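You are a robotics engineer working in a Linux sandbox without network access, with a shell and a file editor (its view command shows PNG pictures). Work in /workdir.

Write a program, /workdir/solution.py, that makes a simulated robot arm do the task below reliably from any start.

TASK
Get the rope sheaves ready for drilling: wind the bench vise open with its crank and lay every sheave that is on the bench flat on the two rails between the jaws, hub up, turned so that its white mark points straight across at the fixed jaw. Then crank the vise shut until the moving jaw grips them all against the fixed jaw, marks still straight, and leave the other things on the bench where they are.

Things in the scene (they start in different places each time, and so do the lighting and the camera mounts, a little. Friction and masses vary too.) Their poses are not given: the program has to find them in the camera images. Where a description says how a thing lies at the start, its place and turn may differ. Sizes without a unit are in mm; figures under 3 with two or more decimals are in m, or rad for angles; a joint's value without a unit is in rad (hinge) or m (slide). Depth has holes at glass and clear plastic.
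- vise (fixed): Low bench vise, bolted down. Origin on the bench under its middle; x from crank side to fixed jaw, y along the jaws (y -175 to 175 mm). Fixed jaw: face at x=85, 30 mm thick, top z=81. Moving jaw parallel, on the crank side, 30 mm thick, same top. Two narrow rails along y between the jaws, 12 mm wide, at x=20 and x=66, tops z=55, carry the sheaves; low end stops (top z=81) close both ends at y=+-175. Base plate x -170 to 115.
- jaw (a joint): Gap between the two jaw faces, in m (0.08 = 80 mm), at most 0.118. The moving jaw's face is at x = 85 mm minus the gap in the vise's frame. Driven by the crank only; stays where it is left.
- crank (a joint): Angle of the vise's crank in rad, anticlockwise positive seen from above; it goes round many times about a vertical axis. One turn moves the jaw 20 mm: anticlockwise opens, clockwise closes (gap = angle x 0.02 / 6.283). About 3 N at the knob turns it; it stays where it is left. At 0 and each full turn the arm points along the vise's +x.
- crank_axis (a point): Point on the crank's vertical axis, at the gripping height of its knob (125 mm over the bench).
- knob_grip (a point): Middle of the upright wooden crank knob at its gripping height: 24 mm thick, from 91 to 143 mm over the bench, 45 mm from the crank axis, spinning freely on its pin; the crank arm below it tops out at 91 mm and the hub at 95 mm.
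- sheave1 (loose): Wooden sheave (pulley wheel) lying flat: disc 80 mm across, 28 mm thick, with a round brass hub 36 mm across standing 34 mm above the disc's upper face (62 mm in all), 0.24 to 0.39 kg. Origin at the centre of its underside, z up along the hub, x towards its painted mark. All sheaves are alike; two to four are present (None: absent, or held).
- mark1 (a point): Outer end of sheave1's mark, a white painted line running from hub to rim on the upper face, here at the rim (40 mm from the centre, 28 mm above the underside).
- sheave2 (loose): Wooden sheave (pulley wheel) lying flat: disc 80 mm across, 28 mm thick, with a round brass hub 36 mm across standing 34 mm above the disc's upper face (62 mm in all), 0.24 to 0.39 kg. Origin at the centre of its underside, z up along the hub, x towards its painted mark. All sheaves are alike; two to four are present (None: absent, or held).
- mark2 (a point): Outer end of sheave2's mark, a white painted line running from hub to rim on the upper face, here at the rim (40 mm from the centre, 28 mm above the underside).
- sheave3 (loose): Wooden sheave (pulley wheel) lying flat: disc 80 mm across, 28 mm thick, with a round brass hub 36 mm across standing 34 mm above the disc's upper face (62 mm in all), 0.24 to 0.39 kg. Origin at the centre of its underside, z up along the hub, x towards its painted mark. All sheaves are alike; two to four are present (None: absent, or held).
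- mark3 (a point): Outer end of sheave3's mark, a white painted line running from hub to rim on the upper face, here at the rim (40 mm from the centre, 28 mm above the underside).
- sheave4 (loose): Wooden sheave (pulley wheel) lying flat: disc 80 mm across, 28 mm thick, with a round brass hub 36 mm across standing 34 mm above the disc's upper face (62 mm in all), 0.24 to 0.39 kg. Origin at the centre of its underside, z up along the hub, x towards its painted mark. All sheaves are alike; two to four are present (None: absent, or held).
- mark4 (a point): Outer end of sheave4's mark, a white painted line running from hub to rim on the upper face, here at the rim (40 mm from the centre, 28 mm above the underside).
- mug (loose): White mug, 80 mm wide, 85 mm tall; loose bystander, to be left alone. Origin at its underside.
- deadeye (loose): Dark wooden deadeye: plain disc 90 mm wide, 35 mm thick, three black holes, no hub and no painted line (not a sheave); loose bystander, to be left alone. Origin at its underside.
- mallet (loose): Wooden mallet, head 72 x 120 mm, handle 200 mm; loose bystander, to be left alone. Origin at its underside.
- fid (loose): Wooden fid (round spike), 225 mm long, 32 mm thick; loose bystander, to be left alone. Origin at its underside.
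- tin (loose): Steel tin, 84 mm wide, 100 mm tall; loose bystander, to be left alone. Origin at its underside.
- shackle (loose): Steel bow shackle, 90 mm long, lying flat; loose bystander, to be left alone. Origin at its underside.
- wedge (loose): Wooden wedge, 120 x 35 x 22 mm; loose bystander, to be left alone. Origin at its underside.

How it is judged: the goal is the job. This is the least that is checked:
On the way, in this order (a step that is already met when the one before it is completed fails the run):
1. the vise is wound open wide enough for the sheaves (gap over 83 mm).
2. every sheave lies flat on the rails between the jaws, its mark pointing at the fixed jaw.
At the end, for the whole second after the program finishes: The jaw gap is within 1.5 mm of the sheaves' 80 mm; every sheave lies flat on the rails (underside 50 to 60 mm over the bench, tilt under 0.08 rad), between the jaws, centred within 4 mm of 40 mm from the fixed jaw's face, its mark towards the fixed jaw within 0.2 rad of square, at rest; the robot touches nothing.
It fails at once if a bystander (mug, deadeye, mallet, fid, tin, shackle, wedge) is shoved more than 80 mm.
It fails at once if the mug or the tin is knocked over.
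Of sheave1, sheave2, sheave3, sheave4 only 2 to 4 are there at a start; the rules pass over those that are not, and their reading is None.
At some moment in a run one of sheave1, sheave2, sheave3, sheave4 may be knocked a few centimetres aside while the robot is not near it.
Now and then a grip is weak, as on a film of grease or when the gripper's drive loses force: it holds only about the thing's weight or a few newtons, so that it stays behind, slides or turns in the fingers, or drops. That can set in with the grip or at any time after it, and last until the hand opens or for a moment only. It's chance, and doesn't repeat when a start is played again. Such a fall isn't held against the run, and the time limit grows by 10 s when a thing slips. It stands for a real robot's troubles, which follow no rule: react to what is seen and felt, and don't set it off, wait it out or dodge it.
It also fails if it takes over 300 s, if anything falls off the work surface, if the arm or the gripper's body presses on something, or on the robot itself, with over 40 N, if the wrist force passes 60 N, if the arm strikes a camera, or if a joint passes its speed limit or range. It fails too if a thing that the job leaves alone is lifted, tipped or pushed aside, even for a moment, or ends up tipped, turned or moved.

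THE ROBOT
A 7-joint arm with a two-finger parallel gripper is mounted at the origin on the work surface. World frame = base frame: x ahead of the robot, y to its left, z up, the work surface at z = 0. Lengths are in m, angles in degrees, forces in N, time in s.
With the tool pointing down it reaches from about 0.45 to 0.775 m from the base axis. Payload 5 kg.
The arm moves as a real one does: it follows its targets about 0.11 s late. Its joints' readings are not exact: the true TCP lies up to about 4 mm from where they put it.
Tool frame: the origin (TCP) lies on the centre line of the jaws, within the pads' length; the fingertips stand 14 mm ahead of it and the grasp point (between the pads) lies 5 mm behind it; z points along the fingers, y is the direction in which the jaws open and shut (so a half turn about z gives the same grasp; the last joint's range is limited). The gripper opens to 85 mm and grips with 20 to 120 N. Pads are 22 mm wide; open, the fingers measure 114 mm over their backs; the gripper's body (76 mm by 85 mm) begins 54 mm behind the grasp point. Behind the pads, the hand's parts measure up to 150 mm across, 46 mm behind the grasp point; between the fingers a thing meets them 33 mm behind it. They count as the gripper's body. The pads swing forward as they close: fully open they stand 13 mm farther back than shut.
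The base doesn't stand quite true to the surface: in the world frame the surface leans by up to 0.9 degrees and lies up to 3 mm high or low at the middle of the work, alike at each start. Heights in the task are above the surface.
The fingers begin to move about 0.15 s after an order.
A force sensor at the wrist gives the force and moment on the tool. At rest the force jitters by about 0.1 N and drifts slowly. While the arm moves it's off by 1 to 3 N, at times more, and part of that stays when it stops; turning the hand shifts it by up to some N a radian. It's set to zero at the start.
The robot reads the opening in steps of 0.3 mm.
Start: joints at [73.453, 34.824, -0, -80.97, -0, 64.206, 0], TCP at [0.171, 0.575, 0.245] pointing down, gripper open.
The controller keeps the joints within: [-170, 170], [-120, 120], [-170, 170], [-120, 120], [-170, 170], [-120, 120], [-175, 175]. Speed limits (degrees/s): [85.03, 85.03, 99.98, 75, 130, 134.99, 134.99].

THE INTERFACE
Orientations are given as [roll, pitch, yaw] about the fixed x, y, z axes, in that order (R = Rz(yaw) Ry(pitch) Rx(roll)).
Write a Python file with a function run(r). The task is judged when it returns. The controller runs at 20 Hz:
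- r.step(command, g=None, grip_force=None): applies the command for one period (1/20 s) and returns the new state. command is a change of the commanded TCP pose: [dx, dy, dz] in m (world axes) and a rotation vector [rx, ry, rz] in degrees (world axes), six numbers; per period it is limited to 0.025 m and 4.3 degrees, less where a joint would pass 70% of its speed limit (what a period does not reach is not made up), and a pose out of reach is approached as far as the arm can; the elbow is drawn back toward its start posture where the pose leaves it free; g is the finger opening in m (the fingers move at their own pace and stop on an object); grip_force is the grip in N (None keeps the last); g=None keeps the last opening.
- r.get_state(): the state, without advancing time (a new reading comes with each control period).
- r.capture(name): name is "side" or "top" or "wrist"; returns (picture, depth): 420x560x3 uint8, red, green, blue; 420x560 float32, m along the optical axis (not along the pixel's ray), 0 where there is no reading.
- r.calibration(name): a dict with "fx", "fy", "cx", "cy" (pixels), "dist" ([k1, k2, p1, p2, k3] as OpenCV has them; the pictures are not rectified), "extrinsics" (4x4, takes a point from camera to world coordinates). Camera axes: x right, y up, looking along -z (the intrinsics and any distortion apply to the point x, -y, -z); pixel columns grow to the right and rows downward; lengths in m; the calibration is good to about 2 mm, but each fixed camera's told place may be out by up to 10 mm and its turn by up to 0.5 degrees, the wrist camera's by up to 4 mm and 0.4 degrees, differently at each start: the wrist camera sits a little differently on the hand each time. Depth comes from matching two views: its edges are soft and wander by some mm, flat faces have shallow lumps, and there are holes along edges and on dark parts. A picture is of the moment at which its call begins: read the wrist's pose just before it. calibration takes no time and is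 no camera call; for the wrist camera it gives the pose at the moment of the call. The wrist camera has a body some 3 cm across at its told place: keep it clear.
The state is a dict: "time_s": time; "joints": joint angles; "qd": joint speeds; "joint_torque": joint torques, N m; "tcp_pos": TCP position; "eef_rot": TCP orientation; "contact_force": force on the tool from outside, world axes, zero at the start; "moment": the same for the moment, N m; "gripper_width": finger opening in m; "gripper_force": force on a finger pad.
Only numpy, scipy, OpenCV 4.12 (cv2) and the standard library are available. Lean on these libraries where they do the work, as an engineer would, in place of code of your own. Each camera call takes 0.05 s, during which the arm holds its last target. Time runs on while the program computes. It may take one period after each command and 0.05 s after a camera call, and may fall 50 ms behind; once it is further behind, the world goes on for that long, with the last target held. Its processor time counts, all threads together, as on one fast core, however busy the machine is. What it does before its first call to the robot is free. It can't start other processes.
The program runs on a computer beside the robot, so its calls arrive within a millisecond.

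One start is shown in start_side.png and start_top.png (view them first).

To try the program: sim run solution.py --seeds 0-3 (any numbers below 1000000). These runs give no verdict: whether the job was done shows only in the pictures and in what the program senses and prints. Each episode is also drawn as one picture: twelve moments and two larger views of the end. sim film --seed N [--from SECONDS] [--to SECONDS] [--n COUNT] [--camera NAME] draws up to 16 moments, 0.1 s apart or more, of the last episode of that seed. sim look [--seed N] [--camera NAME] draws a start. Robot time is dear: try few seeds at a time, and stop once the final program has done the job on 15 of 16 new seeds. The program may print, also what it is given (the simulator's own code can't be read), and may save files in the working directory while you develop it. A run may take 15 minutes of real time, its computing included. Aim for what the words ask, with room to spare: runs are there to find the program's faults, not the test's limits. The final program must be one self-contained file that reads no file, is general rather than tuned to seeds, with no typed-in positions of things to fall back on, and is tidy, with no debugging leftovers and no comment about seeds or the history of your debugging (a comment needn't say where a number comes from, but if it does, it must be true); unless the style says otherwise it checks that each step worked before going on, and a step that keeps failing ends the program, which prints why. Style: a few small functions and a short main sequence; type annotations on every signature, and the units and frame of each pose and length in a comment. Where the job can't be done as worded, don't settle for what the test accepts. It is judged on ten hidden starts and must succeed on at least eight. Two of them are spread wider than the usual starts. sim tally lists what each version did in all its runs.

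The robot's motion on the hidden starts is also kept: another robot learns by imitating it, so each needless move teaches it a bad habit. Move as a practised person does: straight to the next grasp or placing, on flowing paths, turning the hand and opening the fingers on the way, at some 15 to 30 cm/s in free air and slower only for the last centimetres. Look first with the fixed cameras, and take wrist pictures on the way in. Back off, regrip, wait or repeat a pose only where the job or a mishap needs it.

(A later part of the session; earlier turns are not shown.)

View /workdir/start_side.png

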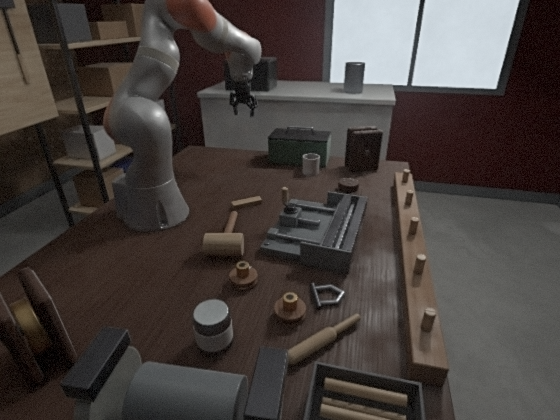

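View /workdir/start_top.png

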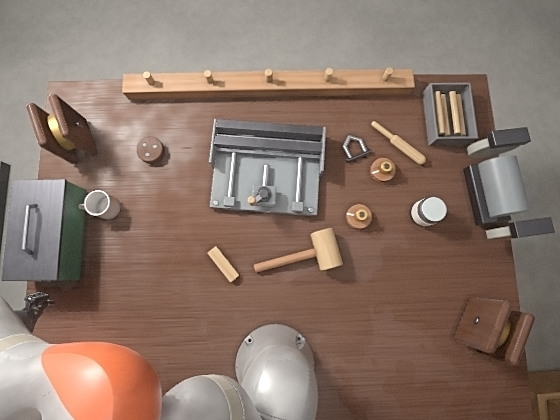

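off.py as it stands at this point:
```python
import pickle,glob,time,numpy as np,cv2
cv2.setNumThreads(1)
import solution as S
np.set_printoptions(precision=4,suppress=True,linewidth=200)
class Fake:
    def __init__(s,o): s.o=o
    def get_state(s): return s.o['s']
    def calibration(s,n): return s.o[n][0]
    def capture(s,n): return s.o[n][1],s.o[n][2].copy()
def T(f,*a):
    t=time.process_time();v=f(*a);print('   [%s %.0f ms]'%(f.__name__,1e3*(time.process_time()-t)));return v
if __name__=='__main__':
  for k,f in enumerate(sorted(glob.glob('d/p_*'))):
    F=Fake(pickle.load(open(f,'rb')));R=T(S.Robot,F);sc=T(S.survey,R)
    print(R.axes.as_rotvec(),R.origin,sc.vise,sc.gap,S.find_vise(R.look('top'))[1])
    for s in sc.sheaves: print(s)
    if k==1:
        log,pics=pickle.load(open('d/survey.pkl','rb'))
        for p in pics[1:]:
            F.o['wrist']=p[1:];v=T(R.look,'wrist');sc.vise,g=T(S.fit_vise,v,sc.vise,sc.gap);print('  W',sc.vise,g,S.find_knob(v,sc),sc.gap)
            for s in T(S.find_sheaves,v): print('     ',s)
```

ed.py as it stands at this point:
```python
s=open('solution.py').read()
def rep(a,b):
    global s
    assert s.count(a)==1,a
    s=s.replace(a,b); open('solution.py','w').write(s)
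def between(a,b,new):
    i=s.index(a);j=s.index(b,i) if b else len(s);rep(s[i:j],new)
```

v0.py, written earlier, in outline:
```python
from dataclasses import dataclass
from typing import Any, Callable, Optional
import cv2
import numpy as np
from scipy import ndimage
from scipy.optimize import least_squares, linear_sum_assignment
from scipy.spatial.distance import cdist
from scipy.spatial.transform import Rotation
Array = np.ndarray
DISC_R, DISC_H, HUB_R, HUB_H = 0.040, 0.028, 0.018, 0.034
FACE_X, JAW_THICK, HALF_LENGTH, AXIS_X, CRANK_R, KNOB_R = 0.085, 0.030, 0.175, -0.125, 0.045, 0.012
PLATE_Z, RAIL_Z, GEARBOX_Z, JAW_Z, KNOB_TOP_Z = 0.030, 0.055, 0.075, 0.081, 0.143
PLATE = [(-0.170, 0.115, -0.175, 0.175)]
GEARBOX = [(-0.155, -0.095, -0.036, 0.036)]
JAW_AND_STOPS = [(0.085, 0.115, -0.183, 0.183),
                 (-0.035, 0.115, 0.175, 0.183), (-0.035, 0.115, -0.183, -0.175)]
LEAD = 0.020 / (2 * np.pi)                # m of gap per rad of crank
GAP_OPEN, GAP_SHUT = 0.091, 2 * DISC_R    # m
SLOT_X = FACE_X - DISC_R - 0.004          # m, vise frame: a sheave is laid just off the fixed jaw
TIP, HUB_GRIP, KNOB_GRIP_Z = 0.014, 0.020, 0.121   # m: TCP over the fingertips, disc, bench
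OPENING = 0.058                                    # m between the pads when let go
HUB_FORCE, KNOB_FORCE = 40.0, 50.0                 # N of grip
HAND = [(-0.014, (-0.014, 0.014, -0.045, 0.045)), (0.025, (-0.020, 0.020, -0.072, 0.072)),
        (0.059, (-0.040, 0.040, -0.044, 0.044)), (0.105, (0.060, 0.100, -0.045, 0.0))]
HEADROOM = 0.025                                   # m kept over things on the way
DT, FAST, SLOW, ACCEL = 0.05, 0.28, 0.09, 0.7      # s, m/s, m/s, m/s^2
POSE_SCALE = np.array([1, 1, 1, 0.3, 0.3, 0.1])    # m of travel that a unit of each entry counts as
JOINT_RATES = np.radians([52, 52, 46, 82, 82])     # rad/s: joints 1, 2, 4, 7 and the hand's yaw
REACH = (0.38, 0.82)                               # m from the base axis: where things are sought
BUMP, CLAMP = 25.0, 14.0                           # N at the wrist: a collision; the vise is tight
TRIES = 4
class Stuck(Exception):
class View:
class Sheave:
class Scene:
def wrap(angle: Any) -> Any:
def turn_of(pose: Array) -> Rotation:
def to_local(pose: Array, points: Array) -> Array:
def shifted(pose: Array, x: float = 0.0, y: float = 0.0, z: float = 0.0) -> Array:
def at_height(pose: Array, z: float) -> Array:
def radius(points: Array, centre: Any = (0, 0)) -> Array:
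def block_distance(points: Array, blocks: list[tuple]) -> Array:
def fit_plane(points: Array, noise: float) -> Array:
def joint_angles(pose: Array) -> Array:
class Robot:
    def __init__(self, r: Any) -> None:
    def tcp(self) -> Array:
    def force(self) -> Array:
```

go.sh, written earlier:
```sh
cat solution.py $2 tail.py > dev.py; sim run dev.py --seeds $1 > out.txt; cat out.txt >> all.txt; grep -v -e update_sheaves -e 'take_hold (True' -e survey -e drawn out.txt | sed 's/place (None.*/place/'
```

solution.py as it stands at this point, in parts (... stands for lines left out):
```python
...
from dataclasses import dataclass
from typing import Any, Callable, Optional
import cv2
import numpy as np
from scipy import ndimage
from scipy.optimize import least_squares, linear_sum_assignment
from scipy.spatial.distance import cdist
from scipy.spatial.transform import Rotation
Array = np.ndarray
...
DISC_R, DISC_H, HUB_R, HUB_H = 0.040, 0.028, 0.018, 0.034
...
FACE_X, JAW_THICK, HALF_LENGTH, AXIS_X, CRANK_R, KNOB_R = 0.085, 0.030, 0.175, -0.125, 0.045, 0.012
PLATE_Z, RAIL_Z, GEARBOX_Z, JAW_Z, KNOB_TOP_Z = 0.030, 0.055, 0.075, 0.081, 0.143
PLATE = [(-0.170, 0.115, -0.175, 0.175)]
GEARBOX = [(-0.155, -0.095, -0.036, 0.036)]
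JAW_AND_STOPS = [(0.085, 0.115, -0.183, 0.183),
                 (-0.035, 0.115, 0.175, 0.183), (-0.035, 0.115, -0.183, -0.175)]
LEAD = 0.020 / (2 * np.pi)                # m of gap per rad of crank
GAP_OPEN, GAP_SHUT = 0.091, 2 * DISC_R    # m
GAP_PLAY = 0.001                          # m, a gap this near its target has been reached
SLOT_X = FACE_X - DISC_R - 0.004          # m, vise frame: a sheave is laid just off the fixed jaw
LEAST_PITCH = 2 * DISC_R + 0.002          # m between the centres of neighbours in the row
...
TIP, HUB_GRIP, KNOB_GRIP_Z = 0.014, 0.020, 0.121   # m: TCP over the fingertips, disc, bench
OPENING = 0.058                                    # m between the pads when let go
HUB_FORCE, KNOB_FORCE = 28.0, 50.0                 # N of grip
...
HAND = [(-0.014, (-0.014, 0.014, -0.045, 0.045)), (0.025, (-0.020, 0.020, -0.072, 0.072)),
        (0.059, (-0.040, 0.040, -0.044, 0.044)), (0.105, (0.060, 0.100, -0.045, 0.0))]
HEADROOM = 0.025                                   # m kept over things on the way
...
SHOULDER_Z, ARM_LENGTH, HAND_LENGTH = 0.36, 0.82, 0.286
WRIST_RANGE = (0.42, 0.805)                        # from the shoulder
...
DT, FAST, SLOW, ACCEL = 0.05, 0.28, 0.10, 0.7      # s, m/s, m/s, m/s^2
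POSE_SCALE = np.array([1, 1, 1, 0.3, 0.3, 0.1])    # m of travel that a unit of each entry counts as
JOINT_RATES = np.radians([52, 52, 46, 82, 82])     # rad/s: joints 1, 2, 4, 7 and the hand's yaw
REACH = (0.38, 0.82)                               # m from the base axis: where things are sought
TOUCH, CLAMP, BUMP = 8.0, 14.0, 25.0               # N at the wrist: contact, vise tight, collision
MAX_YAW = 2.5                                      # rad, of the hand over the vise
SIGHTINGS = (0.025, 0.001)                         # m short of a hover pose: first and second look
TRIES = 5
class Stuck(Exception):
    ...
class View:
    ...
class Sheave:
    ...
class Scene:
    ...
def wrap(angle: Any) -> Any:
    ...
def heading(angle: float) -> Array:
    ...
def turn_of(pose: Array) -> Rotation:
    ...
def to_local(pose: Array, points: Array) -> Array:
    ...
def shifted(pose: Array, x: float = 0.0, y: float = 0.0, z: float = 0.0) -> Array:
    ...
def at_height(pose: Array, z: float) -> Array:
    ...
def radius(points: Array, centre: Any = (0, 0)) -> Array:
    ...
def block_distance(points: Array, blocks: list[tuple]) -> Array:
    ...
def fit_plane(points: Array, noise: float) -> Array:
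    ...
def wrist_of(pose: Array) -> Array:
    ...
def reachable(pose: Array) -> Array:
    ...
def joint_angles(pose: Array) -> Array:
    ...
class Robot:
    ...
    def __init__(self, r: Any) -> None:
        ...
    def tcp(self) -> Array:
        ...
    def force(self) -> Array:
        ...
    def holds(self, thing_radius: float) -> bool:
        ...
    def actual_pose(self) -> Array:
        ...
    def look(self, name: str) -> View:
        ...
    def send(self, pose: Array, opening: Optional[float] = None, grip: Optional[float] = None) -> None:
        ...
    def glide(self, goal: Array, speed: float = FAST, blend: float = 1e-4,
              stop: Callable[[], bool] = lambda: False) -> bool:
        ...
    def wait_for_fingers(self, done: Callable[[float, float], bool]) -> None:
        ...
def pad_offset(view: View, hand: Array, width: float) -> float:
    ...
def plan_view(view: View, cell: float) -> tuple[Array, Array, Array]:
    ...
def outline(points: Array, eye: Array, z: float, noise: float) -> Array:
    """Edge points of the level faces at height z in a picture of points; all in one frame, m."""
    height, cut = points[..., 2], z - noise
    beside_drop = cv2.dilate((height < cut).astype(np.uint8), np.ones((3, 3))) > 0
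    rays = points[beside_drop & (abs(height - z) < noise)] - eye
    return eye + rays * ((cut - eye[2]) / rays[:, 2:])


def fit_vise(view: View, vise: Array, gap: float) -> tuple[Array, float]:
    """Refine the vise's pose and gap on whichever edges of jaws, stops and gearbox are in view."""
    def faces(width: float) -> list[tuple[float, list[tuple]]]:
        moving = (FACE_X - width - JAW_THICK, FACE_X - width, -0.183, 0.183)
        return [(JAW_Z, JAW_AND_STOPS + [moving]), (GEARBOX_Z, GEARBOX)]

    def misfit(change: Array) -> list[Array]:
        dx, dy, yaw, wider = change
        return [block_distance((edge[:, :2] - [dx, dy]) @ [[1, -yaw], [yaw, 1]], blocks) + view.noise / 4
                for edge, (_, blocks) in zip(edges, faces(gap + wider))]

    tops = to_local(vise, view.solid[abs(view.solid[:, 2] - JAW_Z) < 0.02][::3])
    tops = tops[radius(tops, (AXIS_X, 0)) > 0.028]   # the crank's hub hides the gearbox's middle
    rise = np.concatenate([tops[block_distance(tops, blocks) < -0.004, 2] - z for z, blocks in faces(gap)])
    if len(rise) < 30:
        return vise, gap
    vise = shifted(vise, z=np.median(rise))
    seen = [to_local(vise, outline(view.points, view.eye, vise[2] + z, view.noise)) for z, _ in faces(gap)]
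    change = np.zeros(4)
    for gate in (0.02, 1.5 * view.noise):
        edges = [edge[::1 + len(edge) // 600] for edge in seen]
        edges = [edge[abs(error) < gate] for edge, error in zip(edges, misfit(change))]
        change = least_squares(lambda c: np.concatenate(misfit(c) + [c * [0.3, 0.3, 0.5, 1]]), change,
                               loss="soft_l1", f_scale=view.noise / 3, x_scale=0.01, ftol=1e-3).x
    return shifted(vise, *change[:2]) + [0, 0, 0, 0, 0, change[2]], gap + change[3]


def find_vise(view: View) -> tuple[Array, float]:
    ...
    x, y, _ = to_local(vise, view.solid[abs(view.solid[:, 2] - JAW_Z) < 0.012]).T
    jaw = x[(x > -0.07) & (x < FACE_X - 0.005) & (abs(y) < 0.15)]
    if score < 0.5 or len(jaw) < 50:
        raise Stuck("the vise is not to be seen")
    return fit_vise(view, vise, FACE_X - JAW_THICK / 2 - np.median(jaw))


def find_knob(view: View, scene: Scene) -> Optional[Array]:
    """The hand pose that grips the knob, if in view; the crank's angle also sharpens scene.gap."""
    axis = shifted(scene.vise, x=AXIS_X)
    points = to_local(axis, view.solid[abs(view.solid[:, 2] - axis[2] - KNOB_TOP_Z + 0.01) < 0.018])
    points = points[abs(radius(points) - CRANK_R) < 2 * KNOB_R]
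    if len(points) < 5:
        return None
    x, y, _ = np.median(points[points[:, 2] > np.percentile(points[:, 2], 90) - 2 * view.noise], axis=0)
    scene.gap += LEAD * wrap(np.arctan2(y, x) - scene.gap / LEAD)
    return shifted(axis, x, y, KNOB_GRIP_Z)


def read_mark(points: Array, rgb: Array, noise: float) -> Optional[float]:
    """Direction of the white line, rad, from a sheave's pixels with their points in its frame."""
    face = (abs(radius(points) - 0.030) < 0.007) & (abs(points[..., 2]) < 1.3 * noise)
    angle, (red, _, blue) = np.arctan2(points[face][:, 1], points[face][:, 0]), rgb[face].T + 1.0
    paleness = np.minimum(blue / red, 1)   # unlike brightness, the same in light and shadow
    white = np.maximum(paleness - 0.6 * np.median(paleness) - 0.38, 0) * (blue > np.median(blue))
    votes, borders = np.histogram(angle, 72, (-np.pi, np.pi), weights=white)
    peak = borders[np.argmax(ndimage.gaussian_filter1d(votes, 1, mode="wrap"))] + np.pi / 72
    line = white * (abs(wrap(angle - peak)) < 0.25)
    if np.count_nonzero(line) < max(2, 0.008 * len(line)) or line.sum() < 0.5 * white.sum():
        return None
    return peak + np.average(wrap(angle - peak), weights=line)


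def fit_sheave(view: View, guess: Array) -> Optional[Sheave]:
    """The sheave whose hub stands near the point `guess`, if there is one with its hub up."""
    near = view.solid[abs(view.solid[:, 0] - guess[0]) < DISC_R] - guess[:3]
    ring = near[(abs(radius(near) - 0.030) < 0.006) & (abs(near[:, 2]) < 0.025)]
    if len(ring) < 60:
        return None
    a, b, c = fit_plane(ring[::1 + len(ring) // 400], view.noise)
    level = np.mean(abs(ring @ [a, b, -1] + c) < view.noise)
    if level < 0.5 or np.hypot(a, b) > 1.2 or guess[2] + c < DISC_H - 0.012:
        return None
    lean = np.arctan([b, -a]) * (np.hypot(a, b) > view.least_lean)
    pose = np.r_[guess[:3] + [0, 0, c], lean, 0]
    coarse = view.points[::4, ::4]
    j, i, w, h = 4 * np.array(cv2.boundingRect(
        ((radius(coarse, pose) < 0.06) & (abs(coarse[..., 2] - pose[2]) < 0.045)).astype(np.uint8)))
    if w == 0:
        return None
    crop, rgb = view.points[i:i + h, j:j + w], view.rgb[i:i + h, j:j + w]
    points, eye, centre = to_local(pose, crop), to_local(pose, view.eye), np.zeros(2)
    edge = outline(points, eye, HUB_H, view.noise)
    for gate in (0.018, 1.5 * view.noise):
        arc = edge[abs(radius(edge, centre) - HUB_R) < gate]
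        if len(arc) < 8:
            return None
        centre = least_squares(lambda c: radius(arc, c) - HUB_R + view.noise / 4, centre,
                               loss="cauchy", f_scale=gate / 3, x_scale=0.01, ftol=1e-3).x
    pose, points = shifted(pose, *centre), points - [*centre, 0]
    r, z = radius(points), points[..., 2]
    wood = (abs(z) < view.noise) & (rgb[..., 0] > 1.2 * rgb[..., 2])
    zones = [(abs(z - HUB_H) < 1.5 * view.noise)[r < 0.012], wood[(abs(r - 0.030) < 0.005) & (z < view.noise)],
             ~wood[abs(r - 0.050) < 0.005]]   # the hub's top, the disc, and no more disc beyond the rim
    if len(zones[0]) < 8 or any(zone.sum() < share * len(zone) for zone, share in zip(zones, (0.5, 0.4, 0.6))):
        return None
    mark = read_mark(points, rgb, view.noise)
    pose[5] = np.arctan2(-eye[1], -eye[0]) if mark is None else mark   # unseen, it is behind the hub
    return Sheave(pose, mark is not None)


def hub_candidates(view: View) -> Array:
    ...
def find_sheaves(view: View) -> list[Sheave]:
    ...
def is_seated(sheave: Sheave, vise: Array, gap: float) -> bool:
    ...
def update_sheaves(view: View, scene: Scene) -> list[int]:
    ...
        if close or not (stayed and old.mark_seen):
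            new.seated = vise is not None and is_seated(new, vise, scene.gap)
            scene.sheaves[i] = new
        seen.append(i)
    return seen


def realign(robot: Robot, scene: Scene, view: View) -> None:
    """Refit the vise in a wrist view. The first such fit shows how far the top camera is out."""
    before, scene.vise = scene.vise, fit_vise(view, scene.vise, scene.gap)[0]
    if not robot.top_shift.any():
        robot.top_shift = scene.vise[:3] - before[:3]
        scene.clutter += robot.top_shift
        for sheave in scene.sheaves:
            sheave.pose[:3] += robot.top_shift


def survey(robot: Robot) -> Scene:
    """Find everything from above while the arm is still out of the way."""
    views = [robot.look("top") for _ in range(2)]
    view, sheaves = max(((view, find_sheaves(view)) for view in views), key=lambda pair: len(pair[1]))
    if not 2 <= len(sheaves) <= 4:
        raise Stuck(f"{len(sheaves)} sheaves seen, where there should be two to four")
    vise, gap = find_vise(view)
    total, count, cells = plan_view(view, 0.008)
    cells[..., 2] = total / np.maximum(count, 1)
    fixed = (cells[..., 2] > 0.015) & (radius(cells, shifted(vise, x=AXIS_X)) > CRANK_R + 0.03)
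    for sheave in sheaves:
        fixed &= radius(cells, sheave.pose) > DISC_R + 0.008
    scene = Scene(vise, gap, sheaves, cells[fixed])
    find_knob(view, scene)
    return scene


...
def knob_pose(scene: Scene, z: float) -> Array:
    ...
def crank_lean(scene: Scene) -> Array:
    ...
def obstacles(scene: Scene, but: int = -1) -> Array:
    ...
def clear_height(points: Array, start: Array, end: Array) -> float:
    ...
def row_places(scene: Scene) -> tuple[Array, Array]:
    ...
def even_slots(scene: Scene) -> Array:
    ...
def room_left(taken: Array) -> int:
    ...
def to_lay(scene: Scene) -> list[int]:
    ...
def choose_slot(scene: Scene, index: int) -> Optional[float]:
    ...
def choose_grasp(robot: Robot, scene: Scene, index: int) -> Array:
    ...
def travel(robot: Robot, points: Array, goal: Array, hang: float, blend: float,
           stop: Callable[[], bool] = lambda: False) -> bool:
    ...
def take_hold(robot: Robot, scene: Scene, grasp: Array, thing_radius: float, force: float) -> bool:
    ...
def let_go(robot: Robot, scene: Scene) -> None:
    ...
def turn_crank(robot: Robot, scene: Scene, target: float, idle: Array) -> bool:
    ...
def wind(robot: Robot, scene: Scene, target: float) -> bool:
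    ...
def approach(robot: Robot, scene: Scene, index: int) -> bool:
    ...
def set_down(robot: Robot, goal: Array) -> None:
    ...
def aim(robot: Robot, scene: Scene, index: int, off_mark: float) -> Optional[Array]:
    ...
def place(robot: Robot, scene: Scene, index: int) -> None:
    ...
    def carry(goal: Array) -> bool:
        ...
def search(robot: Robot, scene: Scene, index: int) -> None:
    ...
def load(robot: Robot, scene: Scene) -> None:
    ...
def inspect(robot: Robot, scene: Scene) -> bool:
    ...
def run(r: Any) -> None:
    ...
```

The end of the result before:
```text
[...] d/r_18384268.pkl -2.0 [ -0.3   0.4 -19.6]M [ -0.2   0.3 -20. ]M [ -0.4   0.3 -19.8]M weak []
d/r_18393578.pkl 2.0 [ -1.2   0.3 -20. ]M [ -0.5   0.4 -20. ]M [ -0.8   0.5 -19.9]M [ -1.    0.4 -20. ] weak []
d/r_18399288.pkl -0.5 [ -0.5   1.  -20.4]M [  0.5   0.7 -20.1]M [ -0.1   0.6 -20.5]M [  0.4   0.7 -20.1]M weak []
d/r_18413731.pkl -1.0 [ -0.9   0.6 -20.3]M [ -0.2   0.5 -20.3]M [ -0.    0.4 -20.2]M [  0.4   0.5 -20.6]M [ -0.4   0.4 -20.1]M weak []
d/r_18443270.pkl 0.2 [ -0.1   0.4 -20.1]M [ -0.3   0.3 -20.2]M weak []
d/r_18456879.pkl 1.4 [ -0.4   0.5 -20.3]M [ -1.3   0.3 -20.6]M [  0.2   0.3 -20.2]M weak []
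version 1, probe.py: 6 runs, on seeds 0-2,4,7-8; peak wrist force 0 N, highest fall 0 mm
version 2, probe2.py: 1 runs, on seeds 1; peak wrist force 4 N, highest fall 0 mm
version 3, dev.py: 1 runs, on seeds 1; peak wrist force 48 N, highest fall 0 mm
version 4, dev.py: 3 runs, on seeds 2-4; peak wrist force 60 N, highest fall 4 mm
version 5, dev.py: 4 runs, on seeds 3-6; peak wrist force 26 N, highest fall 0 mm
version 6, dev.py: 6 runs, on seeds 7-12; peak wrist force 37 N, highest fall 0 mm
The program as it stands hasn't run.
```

```bash
cd /workdir; cat > off5.py <<'E'
from off import *
I=[]
for f in sorted(glob.glob('d/r*')):
    log,pics=pickle.load(open(f,'rb'))
    F=Fake({'s':pics[0][1],**{p[0]:p[2:] for p in pics[:3]}});R=S.Robot(F);sc=S.survey(R)
    L=[l[2] for l in log if .02<l[2]['gripper_width']<.024 and l[2]['time_s']<13.1][-50:-12]
    P=R.axes.apply(np.array([s['tcp_pos'] for s in L])-R.origin,inverse=True)[:,:2];c=np.linalg.lstsq(np.c_[2*P,np.ones(len(P))],(P**2).sum(1))[0][:2]
    out=[]
    for p in pics[3:]:
        if p[0]!='wrist':continue
        F.o['wrist']=p[2:];F.o['s']=p[1];R.pose[3:5]=0
        if p[1]['time_s']<11.6 and S.radius(p[1]['tcp_pos'],c)<.13:
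            if p[1]['time_s']>8:sc.gap=.091
            v=R.look('wrist');sc.vise,_=S.fit_vise(v,sc.vise,sc.gap);k=S.find_knob(v,sc);ax=S.shifted(sc.vise,x=S.AXIS_X)
            out.append('axis err %s knobR %.1f ang %.1f yaw %.3f|'%(((ax[:2]-c)*1e3).round(1),S.radius(k,ax)*1e3,S.wrap(sc.gap/S.LEAD),sc.vise[5]))
        if .03<p[1]['gripper_width']<.04:
            v=R.look('wrist');h=R.actual_pose();s=S.fit_sheave(v,S.shifted(h,z=-.02))
            if not s.mark_seen:I.append(cv2.resize(p[3][150:350,130:330,::-1],None,fx=3,fy=3))
    print(f,*out[:3])
print(len(I))
if I:cv2.imwrite('m.png',np.hstack(I))
E
python3 off5.py
```

View /workdir/m.png

```text
d/r1.pkl axis err [-9.7 11.8] knobR 30.2 ang 2.7 yaw 0.102|
Traceback (most recent call last):
  File "/workdir/off5.py", line 7, in <module>
    P=R.axes.apply(np.array([s['tcp_pos'] for s in L])-R.origin,inverse=True)[:,:2];c=np.linalg.lstsq(np.c_[2*P,np.ones(len(P))],(P**2).sum(1))[0][:2]
                   ~~~~~~~~~~~~~~~~~~~~~~~~~~~~~~~~~~~^~~~~~~~~
ValueError: operands could not be broadcast together with shapes (0,) (3,)
```

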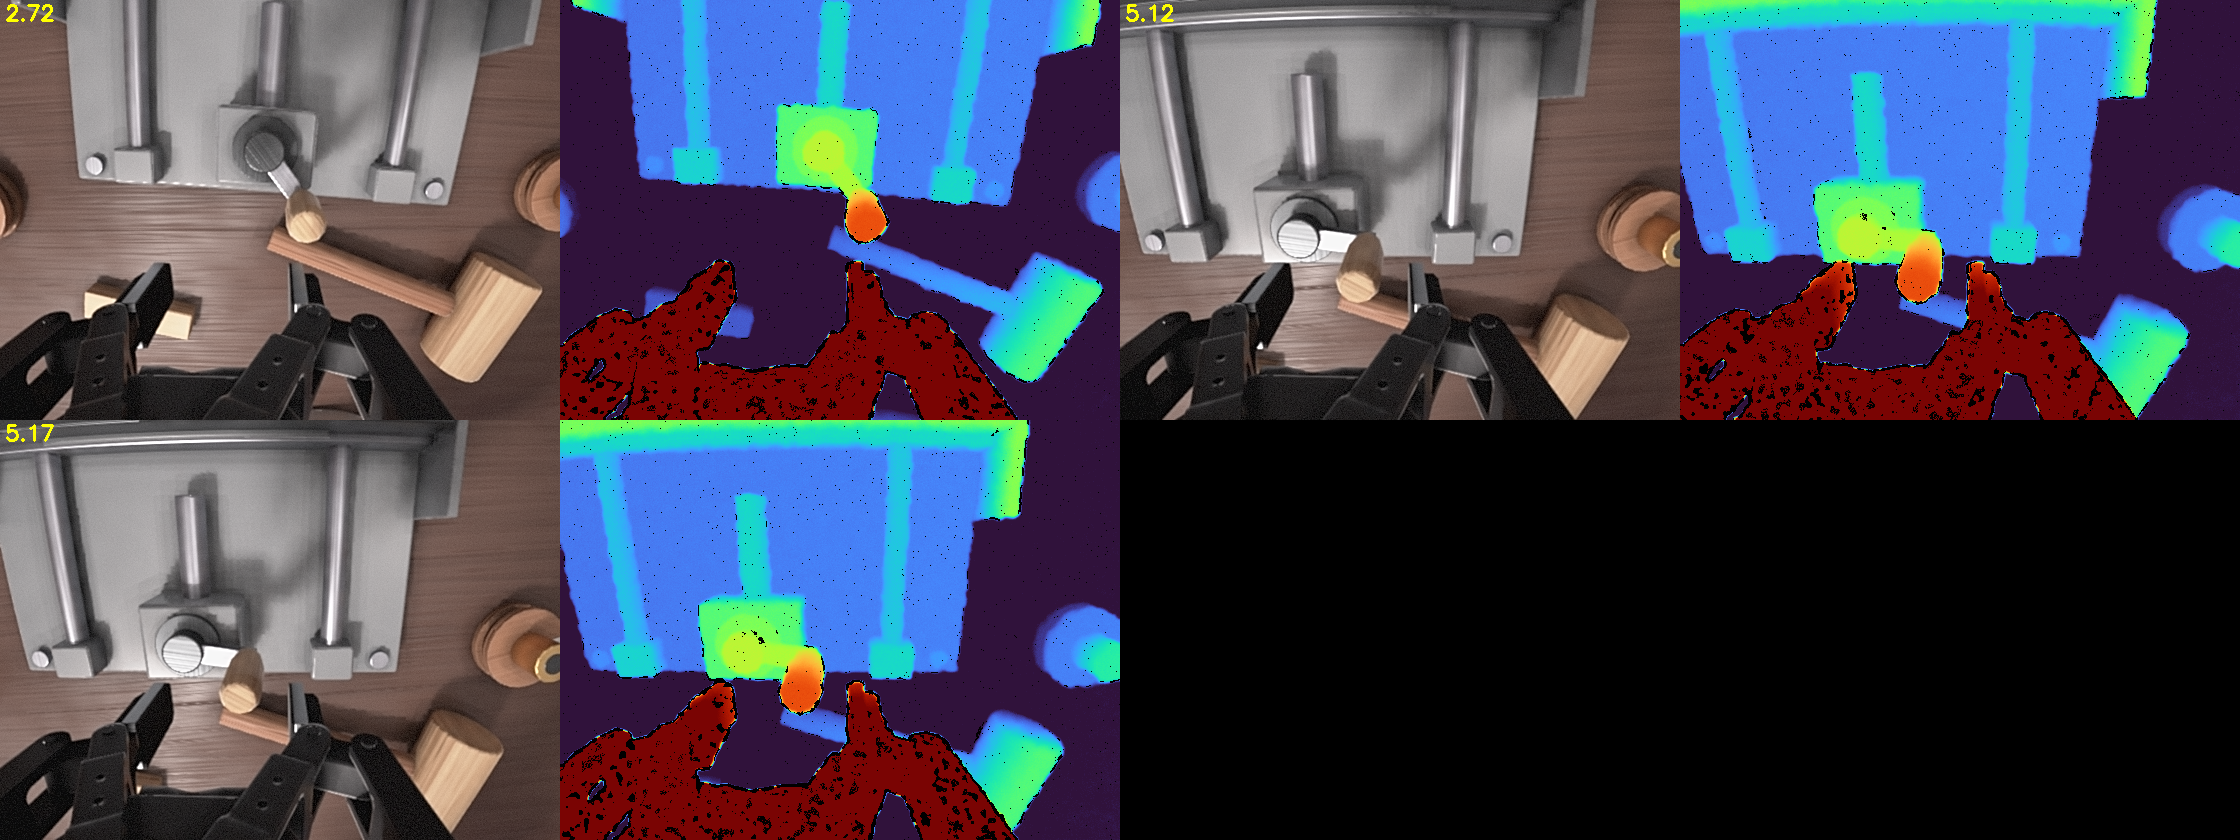

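```bash
cd /workdir; rm d/r_17990727.pkl; python3 - <<'E'
from ed import rep,between
between("def realign","def survey",'''def realign(robot: Robot, scene: Scene, view: View) -> None:
    """Refit the vise in a wrist view of the crank. The first one shows how far the top camera is out."""
    before, first = scene.vise, not robot.top_shift.any()
    knob = to_local(knob_pose(scene, KNOB_TOP_Z), view.solid[abs(view.solid[:, 2] - KNOB_TOP_Z) < 0.02])
    knob = knob[radius(knob) < 0.05]
    if first and len(knob):
        scene.vise = shifted(scene.vise, *np.median(knob, axis=0))
    scene.vise, _ = fit_vise(view, scene.vise, scene.gap)
    if first:
        robot.top_shift = scene.vise[:3] - before[:3]
        scene.clutter += robot.top_shift
        for sheave in scene.sheaves:
            sheave.pose[:3] += robot.top_shift


''')
E
sed -i 's/sc.vise,_=S.fit_vise(v,sc.vise,sc.gap);k/S.realign(R,sc,v);k/' off5.py; python3 off5.py
```

View /workdir/m.png

```text
d/r1.pkl axis err [-1.1  0.5] knobR 42.8 ang 2.5 yaw 0.104|
d/r_18013886.pkl axis err [-3.6 -0.5] knobR 42.6 ang -1.8 yaw -0.075| axis err [-3.7 -0.2] knobR 41.1 ang -2.8 yaw -0.081|
d/r_18019500.pkl axis err [-12.2   0.9] knobR 46.7 ang 1.2 yaw 0.013| axis err [-12.6   0.4] knobR 41.2 ang 3.1 yaw 0.022| axis err [-13.    0.4] knobR 41.5 ang 3.1 yaw 0.021|
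d/r_18103128.pkl axis err [-2.2  0.3] knobR 47.6 ang 0.5 yaw -0.030| axis err [-3.4  0.4] knobR 41.3 ang -2.8 yaw -0.029|
d/r_18106953.pkl axis err [-4.2  0.8] knobR 47.3 ang 1.2 yaw 0.013| axis err [-4.5  0.1] knobR 41.1 ang -2.8 yaw 0.020|
d/r_18110414.pkl axis err [-4.4 -0.1] knobR 42.7 ang -1.5 yaw -0.062| axis err [-4.3 -0. ] knobR 40.5 ang -2.8 yaw -0.070|
d/r_18131411.pkl axis err [-3.5  0.9] knobR 43.7 ang -1.8 yaw -0.094| axis err [-3.6  0.7] knobR 41.8 ang -2.8 yaw -0.097|
d/r_18384268.pkl axis err [-4.9  1.2] knobR 41.8 ang -2.4 yaw -0.081| axis err [-5.3  0.5] knobR 45.2 ang -1.6 yaw -0.080| axis err [-5.2  0.8] knobR 45.2 ang -1.6 yaw -0.082|
d/r_18393578.pkl axis err [-3.4 -0.2] knobR 45.2 ang -1.1 yaw 0.066| axis err [-3.8 -0.3] knobR 41.5 ang -2.8 yaw 0.066|
d/r_18399288.pkl
d/r_18413731.pkl
d/r_18443270.pkl axis err [-3.5  1.2] knobR 41.6 ang 2.8 yaw -0.068| axis err [-3.   0.3] knobR 41.2 ang -2.8 yaw -0.079|
d/r_18456879.pkl axis err [-2.9  0.7] knobR 45.8 ang 1.5 yaw -0.116| axis err [-3.6 -0.2] knobR 40.1 ang -2.8 yaw -0.113|
2
```

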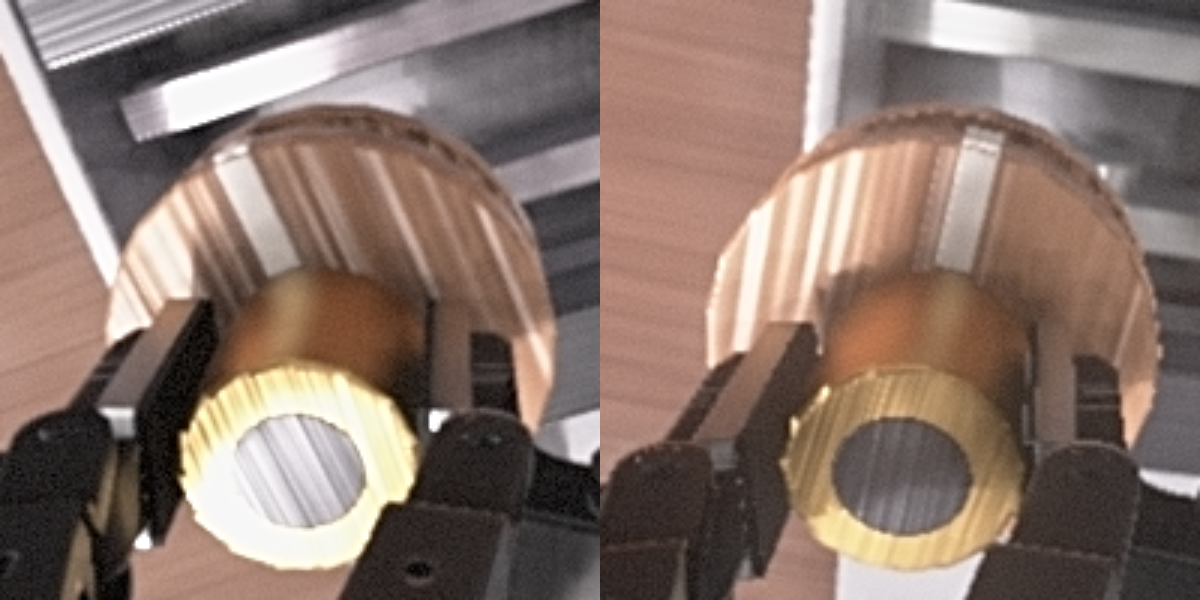

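```bash
cd /workdir; cp solution.py v0.py; python3 - <<'E'
from ed import rep,between
between("def read_mark","def fit_sheave",'''def read_mark(points: Array, rgb: Array, noise: float) -> Optional[float]:
    """Direction, rad, of the one narrow pale spoke among a sheave's pixels (points in its frame)."""
    face = (abs(radius(points) - 0.030) < 0.007) & (abs(points[..., 2]) < 1.3 * noise)
    angle, (red, _, blue) = np.arctan2(points[face][:, 1], points[face][:, 0]), rgb[face].T + 1.0
    pale = np.minimum(blue / red, 1)   # unlike brightness, the same in light and shadow
    pale = (pale - np.median(pale)) * (blue > np.median(blue))
    total, count = (ndimage.gaussian_filter1d(np.histogram(angle, 360, (-np.pi, np.pi), weights=w)[0],
                                              3, mode="wrap") for w in (pale, np.ones(len(pale))))
    profile, directions = total / (count + 0.2 * count.mean()), np.radians(np.arange(-179.5, 180))
    ridge = profile - np.maximum(np.roll(profile, 15), np.roll(profile, -15))
    peak = directions[np.argmax(ridge)]
    offset = wrap(directions - peak)
    if ridge.max() < max(0.06, 1.8 * ridge[abs(offset) > 0.3].max()):
        return None
    return peak + np.average(offset, weights=np.maximum(ridge - 0.6 * ridge.max(), 0))


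''')
rep("def fit_vise(",'''def fit_circle(edge: Array, centre: Array, size: float, noise: float) -> Optional[Array]:
    """Middle [x, y], m, of the circle of radius `size` among the edge points around `centre`."""
    for gate in (size, 1.5 * noise):
        arc = edge[abs(radius(edge, centre) - size) < gate]
        if len(arc) < 8:
            return None
        centre = least_squares(lambda c: radius(arc, c) - size + noise / 4, centre,
                               loss="cauchy", f_scale=gate / 3, x_scale=0.01, ftol=1e-3).x
    return centre


def fit_vise(''')
between("    points, eye, centre = to_local(pose, crop)","    pose, points = shifted(pose, *centre)",'''    points, eye = to_local(pose, crop), to_local(pose, view.eye)
    centre = fit_circle(outline(points, eye, HUB_H, view.noise), np.zeros(2), HUB_R, view.noise)
    if centre is None:
        return None
''')
between("def find_knob","def read_mark",'''def find_knob(view: View, scene: Scene) -> Optional[Array]:
    """The hand pose that grips the knob, if in view; the crank's angle also sharpens scene.gap."""
    axis = shifted(scene.vise, x=AXIS_X)
    points = view.solid[abs(view.solid[:, 2] - axis[2] - KNOB_TOP_Z + 0.01) < 0.018]
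    points = points[abs(radius(points, axis) - CRANK_R) < 2 * KNOB_R]
    if len(points) < 5:
        return None
    top = np.median(points[points[:, 2] > np.percentile(points[:, 2], 90) - view.noise], axis=0)
    if view.camera == "wrist":
        centre = fit_circle(outline(view.points, view.eye, top[2], view.noise), top[:2], KNOB_R, view.noise)
        top[:2] = top[:2] if centre is None else centre
    x, y, _ = to_local(axis, top)
    scene.gap += LEAD * wrap(np.arctan2(y, x) - scene.gap / LEAD)
    return shifted(axis, x, y, KNOB_GRIP_Z)


''')
E
python3 off5.py
cat > off6.py <<'E'
from off import *
import v0,collections
C=collections.Counter();D={'top':[],'wrist':[]}
for f in sorted(glob.glob('d/r*')):
    log,pics=pickle.load(open(f,'rb'))
    F=Fake({'s':pics[0][1],**{p[0]:p[2:] for p in pics[:3]}});R=S.Robot(F)
    for p in pics[3:]:
        F.o[p[0]]=p[2:];F.o['s']=p[1];R.pose[3:5]=0;v=R.look(p[0])
        for a,b in zip(v0.find_sheaves(v),S.find_sheaves(v)):
            C[p[0],a.mark_seen,b.mark_seen]+=1
            if a.mark_seen and b.mark_seen:
                d=S.wrap(a.pose[5]-b.pose[5]);D[p[0]].append(d)
                if abs(d)>(.04 if p[0]=='wrist' else .2):print(f,p[0],p[1]['time_s'],a.pose,b.pose[5])
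            elif a.mark_seen!=b.mark_seen and p[0]=='wrist':print('  ',f,round(p[1]['time_s'],2),a.mark_seen,a.pose,b.pose[5])
print(C,{k:np.std(v) for k,v in D.items()})
E
python3 off6.py
```

```text
d/r1.pkl axis err [-1.1  0.5] knobR 44.7 ang 2.6 yaw 0.104|
d/r_18013886.pkl axis err [-3.6 -0.5] knobR 45.7 ang -1.8 yaw -0.074| axis err [-3.7 -0.2] knobR 45.9 ang -2.8 yaw -0.081|
d/r_18019500.pkl axis err [-12.2   0.9] knobR 45.1 ang 1.3 yaw 0.013| axis err [-12.6   0.4] knobR 46.8 ang 3.1 yaw 0.022| axis err [-13.    0.4] knobR 46.2 ang 3.1 yaw 0.021|
d/r_18103128.pkl axis err [-2.2  0.3] knobR 44.6 ang 0.5 yaw -0.030| axis err [-3.4  0.4] knobR 45.0 ang -2.9 yaw -0.029|
d/r_18106953.pkl axis err [-4.2  0.8] knobR 43.9 ang 1.2 yaw 0.013| axis err [-4.5  0.2] knobR 46.3 ang -2.9 yaw 0.020|
d/r_18110414.pkl axis err [-4.4 -0.1] knobR 43.1 ang -1.7 yaw -0.062| axis err [-4.3 -0. ] knobR 44.9 ang -2.9 yaw -0.070|
d/r_18131411.pkl axis err [-3.5  0.8] knobR 45.5 ang -1.9 yaw -0.094| axis err [-3.6  0.7] knobR 46.2 ang -2.8 yaw -0.096|
d/r_18384268.pkl axis err [-4.9  1.2] knobR 46.2 ang -2.4 yaw -0.081| axis err [-5.3  0.5] knobR 43.8 ang -1.7 yaw -0.080| axis err [-5.3  0.8] knobR 44.9 ang -1.7 yaw -0.082|
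d/r_18393578.pkl axis err [-3.3 -0.3] knobR 43.3 ang -1.2 yaw 0.066| axis err [-3.8 -0.3] knobR 46.2 ang -2.9 yaw 0.066|
d/r_18399288.pkl
d/r_18413731.pkl
d/r_18443270.pkl axis err [-3.5  1.2] knobR 44.9 ang 2.8 yaw -0.068| axis err [-3.   0.3] knobR 45.8 ang -2.8 yaw -0.079|
d/r_18456879.pkl axis err [-3.   0.5] knobR 44.8 ang 1.6 yaw -0.116| axis err [-3.7 -0.2] knobR 45.2 ang -2.9 yaw -0.113|
1
d/r_18019500.pkl wrist 32.975 [ 0.5876  0.0975  0.0669  0.011  -0.8163 -1.8754] 1.5518819129532935
   d/r_18103128.pkl 29.45 False [ 0.6559  0.0225  0.0851  0.     -0.      1.2462] -0.07561173587552336
   d/r_18110414.pkl 22.8 False [ 0.6375  0.0838  0.0844 -0.      0.      2.4294] -0.061924321382563915
   d/r_18110414.pkl 28.05 False [ 0.6296 -0.0236  0.0844 -0.      0.      1.8139] -0.056836617851917154
   d/r_18131411.pkl 49.45 False [ 0.6705 -0.0022  0.083   0.      0.      1.1837] -0.07867884109365139
   d/r_18384268.pkl 5.17 False [ 0.4224 -0.2429  0.0255  0.     -0.     -2.0939] -1.3253533420691466
   d/r_18393578.pkl 34.42 False [ 0.3649  0.4147  0.0286 -0.      0.      2.318 ] -0.8056599665852571
   d/r_18393578.pkl 39.67 False [ 0.6707  0.1288  0.0848 -0.     -0.     -3.1347] 0.03616613095923678
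   d/r_18399288.pkl 37.61 False [ 0.6725  0.1027  0.0828 -0.      0.      1.211 ] -0.024042821376690178
   d/r_18399288.pkl 52.86 False [ 0.6725  0.1028  0.0829 -0.      0.      1.2163] -0.04579096796896912
   d/r_18413731.pkl 12.22 False [ 0.4468 -0.4376  0.0252 -0.     -0.     -1.5558] -2.2538738170591484
d/r_18413731.pkl top 35.475 [ 0.6853 -0.0746  0.0826  0.     -0.     -1.0347] 0.340770801680639
   d/r_18413731.pkl 46.62 False [ 0.677   0.0219  0.0812 -0.     -0.     -2.3255] 0.07257809716639807
d/r_18456879.pkl top 22.3 [0.4576 0.3918 0.0231 0.     0.     1.0566] -2.29774417714799
Counter({('wrist', True, True): 255, ('top', True, True): 228, ('wrist', False, False): 31, ('top', True, False): 17, ('wrist', False, True): 11, ('top', False, True): 9, ('top', False, False): 8}) {'top': np.float64(0.21418621265921506), 'wrist': np.float64(0.17861294564704147)}
```

```bash
cd /workdir; cat > hook.py <<'E'

def _hook(R):
    import time
    rng=np.random.default_rng(time.time_ns()%100000); step=R.step; S={'t':None,'n':0,'k':0,'closed':False}
    def w(c,g=None,f=None):
        t=R.get_state()['time_s']
        if g is not None: S['closed']=g==0; S['t']=None
        if g==0 and f==HUB_FORCE:
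            S['n']+=1
            if S['n']%2: S['t']=t+rng.uniform(.4,3.0); S['w']=.039; print('INJECT at %.2f'%S['t'])
        if g==0 and f==KNOB_FORCE:
            S['k']+=1
            if S['k'] in(1,3): S['t']=t+rng.uniform(.6,2.0); S['w']=.0255; print('INJECT knob at %.2f'%S['t'])
        if S['t'] and t>S['t']:
            g=S['w']
            if t>S['t']+.25: g=0.;S['t']=None
        return step(c,g,f)
    R.step=w
E
sh go.sh 13-15 hook.py
```

```text
seed 13: stopped at 32.33 s: the force at the wrist passed 60 N (32.33 s, 0.17 s of it while the program computed)
  peaks (forces smoothed over 0.04 s; joint_speed as a share of its limit): {'wrist_N': 60.21, 'joint_speed': 0.61}
  printed:
    INJECT knob at 4.97
    3.97-5.47 turn_crank (False, np.float64(0.0363))
    cranking broke off at a gap of 33.9 mm
    7.87-13.47 turn_crank (True, np.float64(0.0907))
    INJECT at 18.97
    a sheave slipped out of the fingers
    17.17-19.57 place
    22.12-23.72 place
    INJECT at 28.60
    a sheave slipped out of the fingers
    27.32-29.17 place
    31.27-32.22 take_hold (False, array([0.633 , 0.1461, 0.0958, 0.0419, 0.6847, 0.1395]))
    d/r_18902676.pkl
seed 14: stopped at 25.45 s: the force at the wrist passed 60 N (25.45 s, 0.08 s of it while the program computed)
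  peaks (forces smoothed over 0.04 s; joint_speed as a share of its limit): {'wrist_N': 66.87, 'joint_speed': 0.47}
  printed:
    INJECT knob at 5.37
    3.98-9.53 turn_crank (True, np.float64(0.0908))
    INJECT at 14.71
    a sheave slipped out of the fingers
    12.88-15.33 place
    17.78-19.28 place
    INJECT at 24.95
    d/r_18889715.pkl
seed 15: stopped at 37.65 s: the force at the wrist passed 60 N (37.65 s, 0.07 s of it while the program computed)
  peaks (forces smoothed over 0.04 s; joint_speed as a share of its limit): {'wrist_N': 69.3, 'joint_speed': 0.57}
  printed:
    INJECT knob at 4.92
    4.17-9.82 turn_crank (True, np.float64(0.0908))
    INJECT at 14.32
    a sheave slipped out of the fingers
    13.43-14.88 place
    17.82-20.77 place
    INJECT at 27.11
    a sheave slipped out of the fingers
    24.82-25.23 place
    27.62-30.88 place
    INJECT at 37.10
    d/r_18930761.pkl
3 run
```

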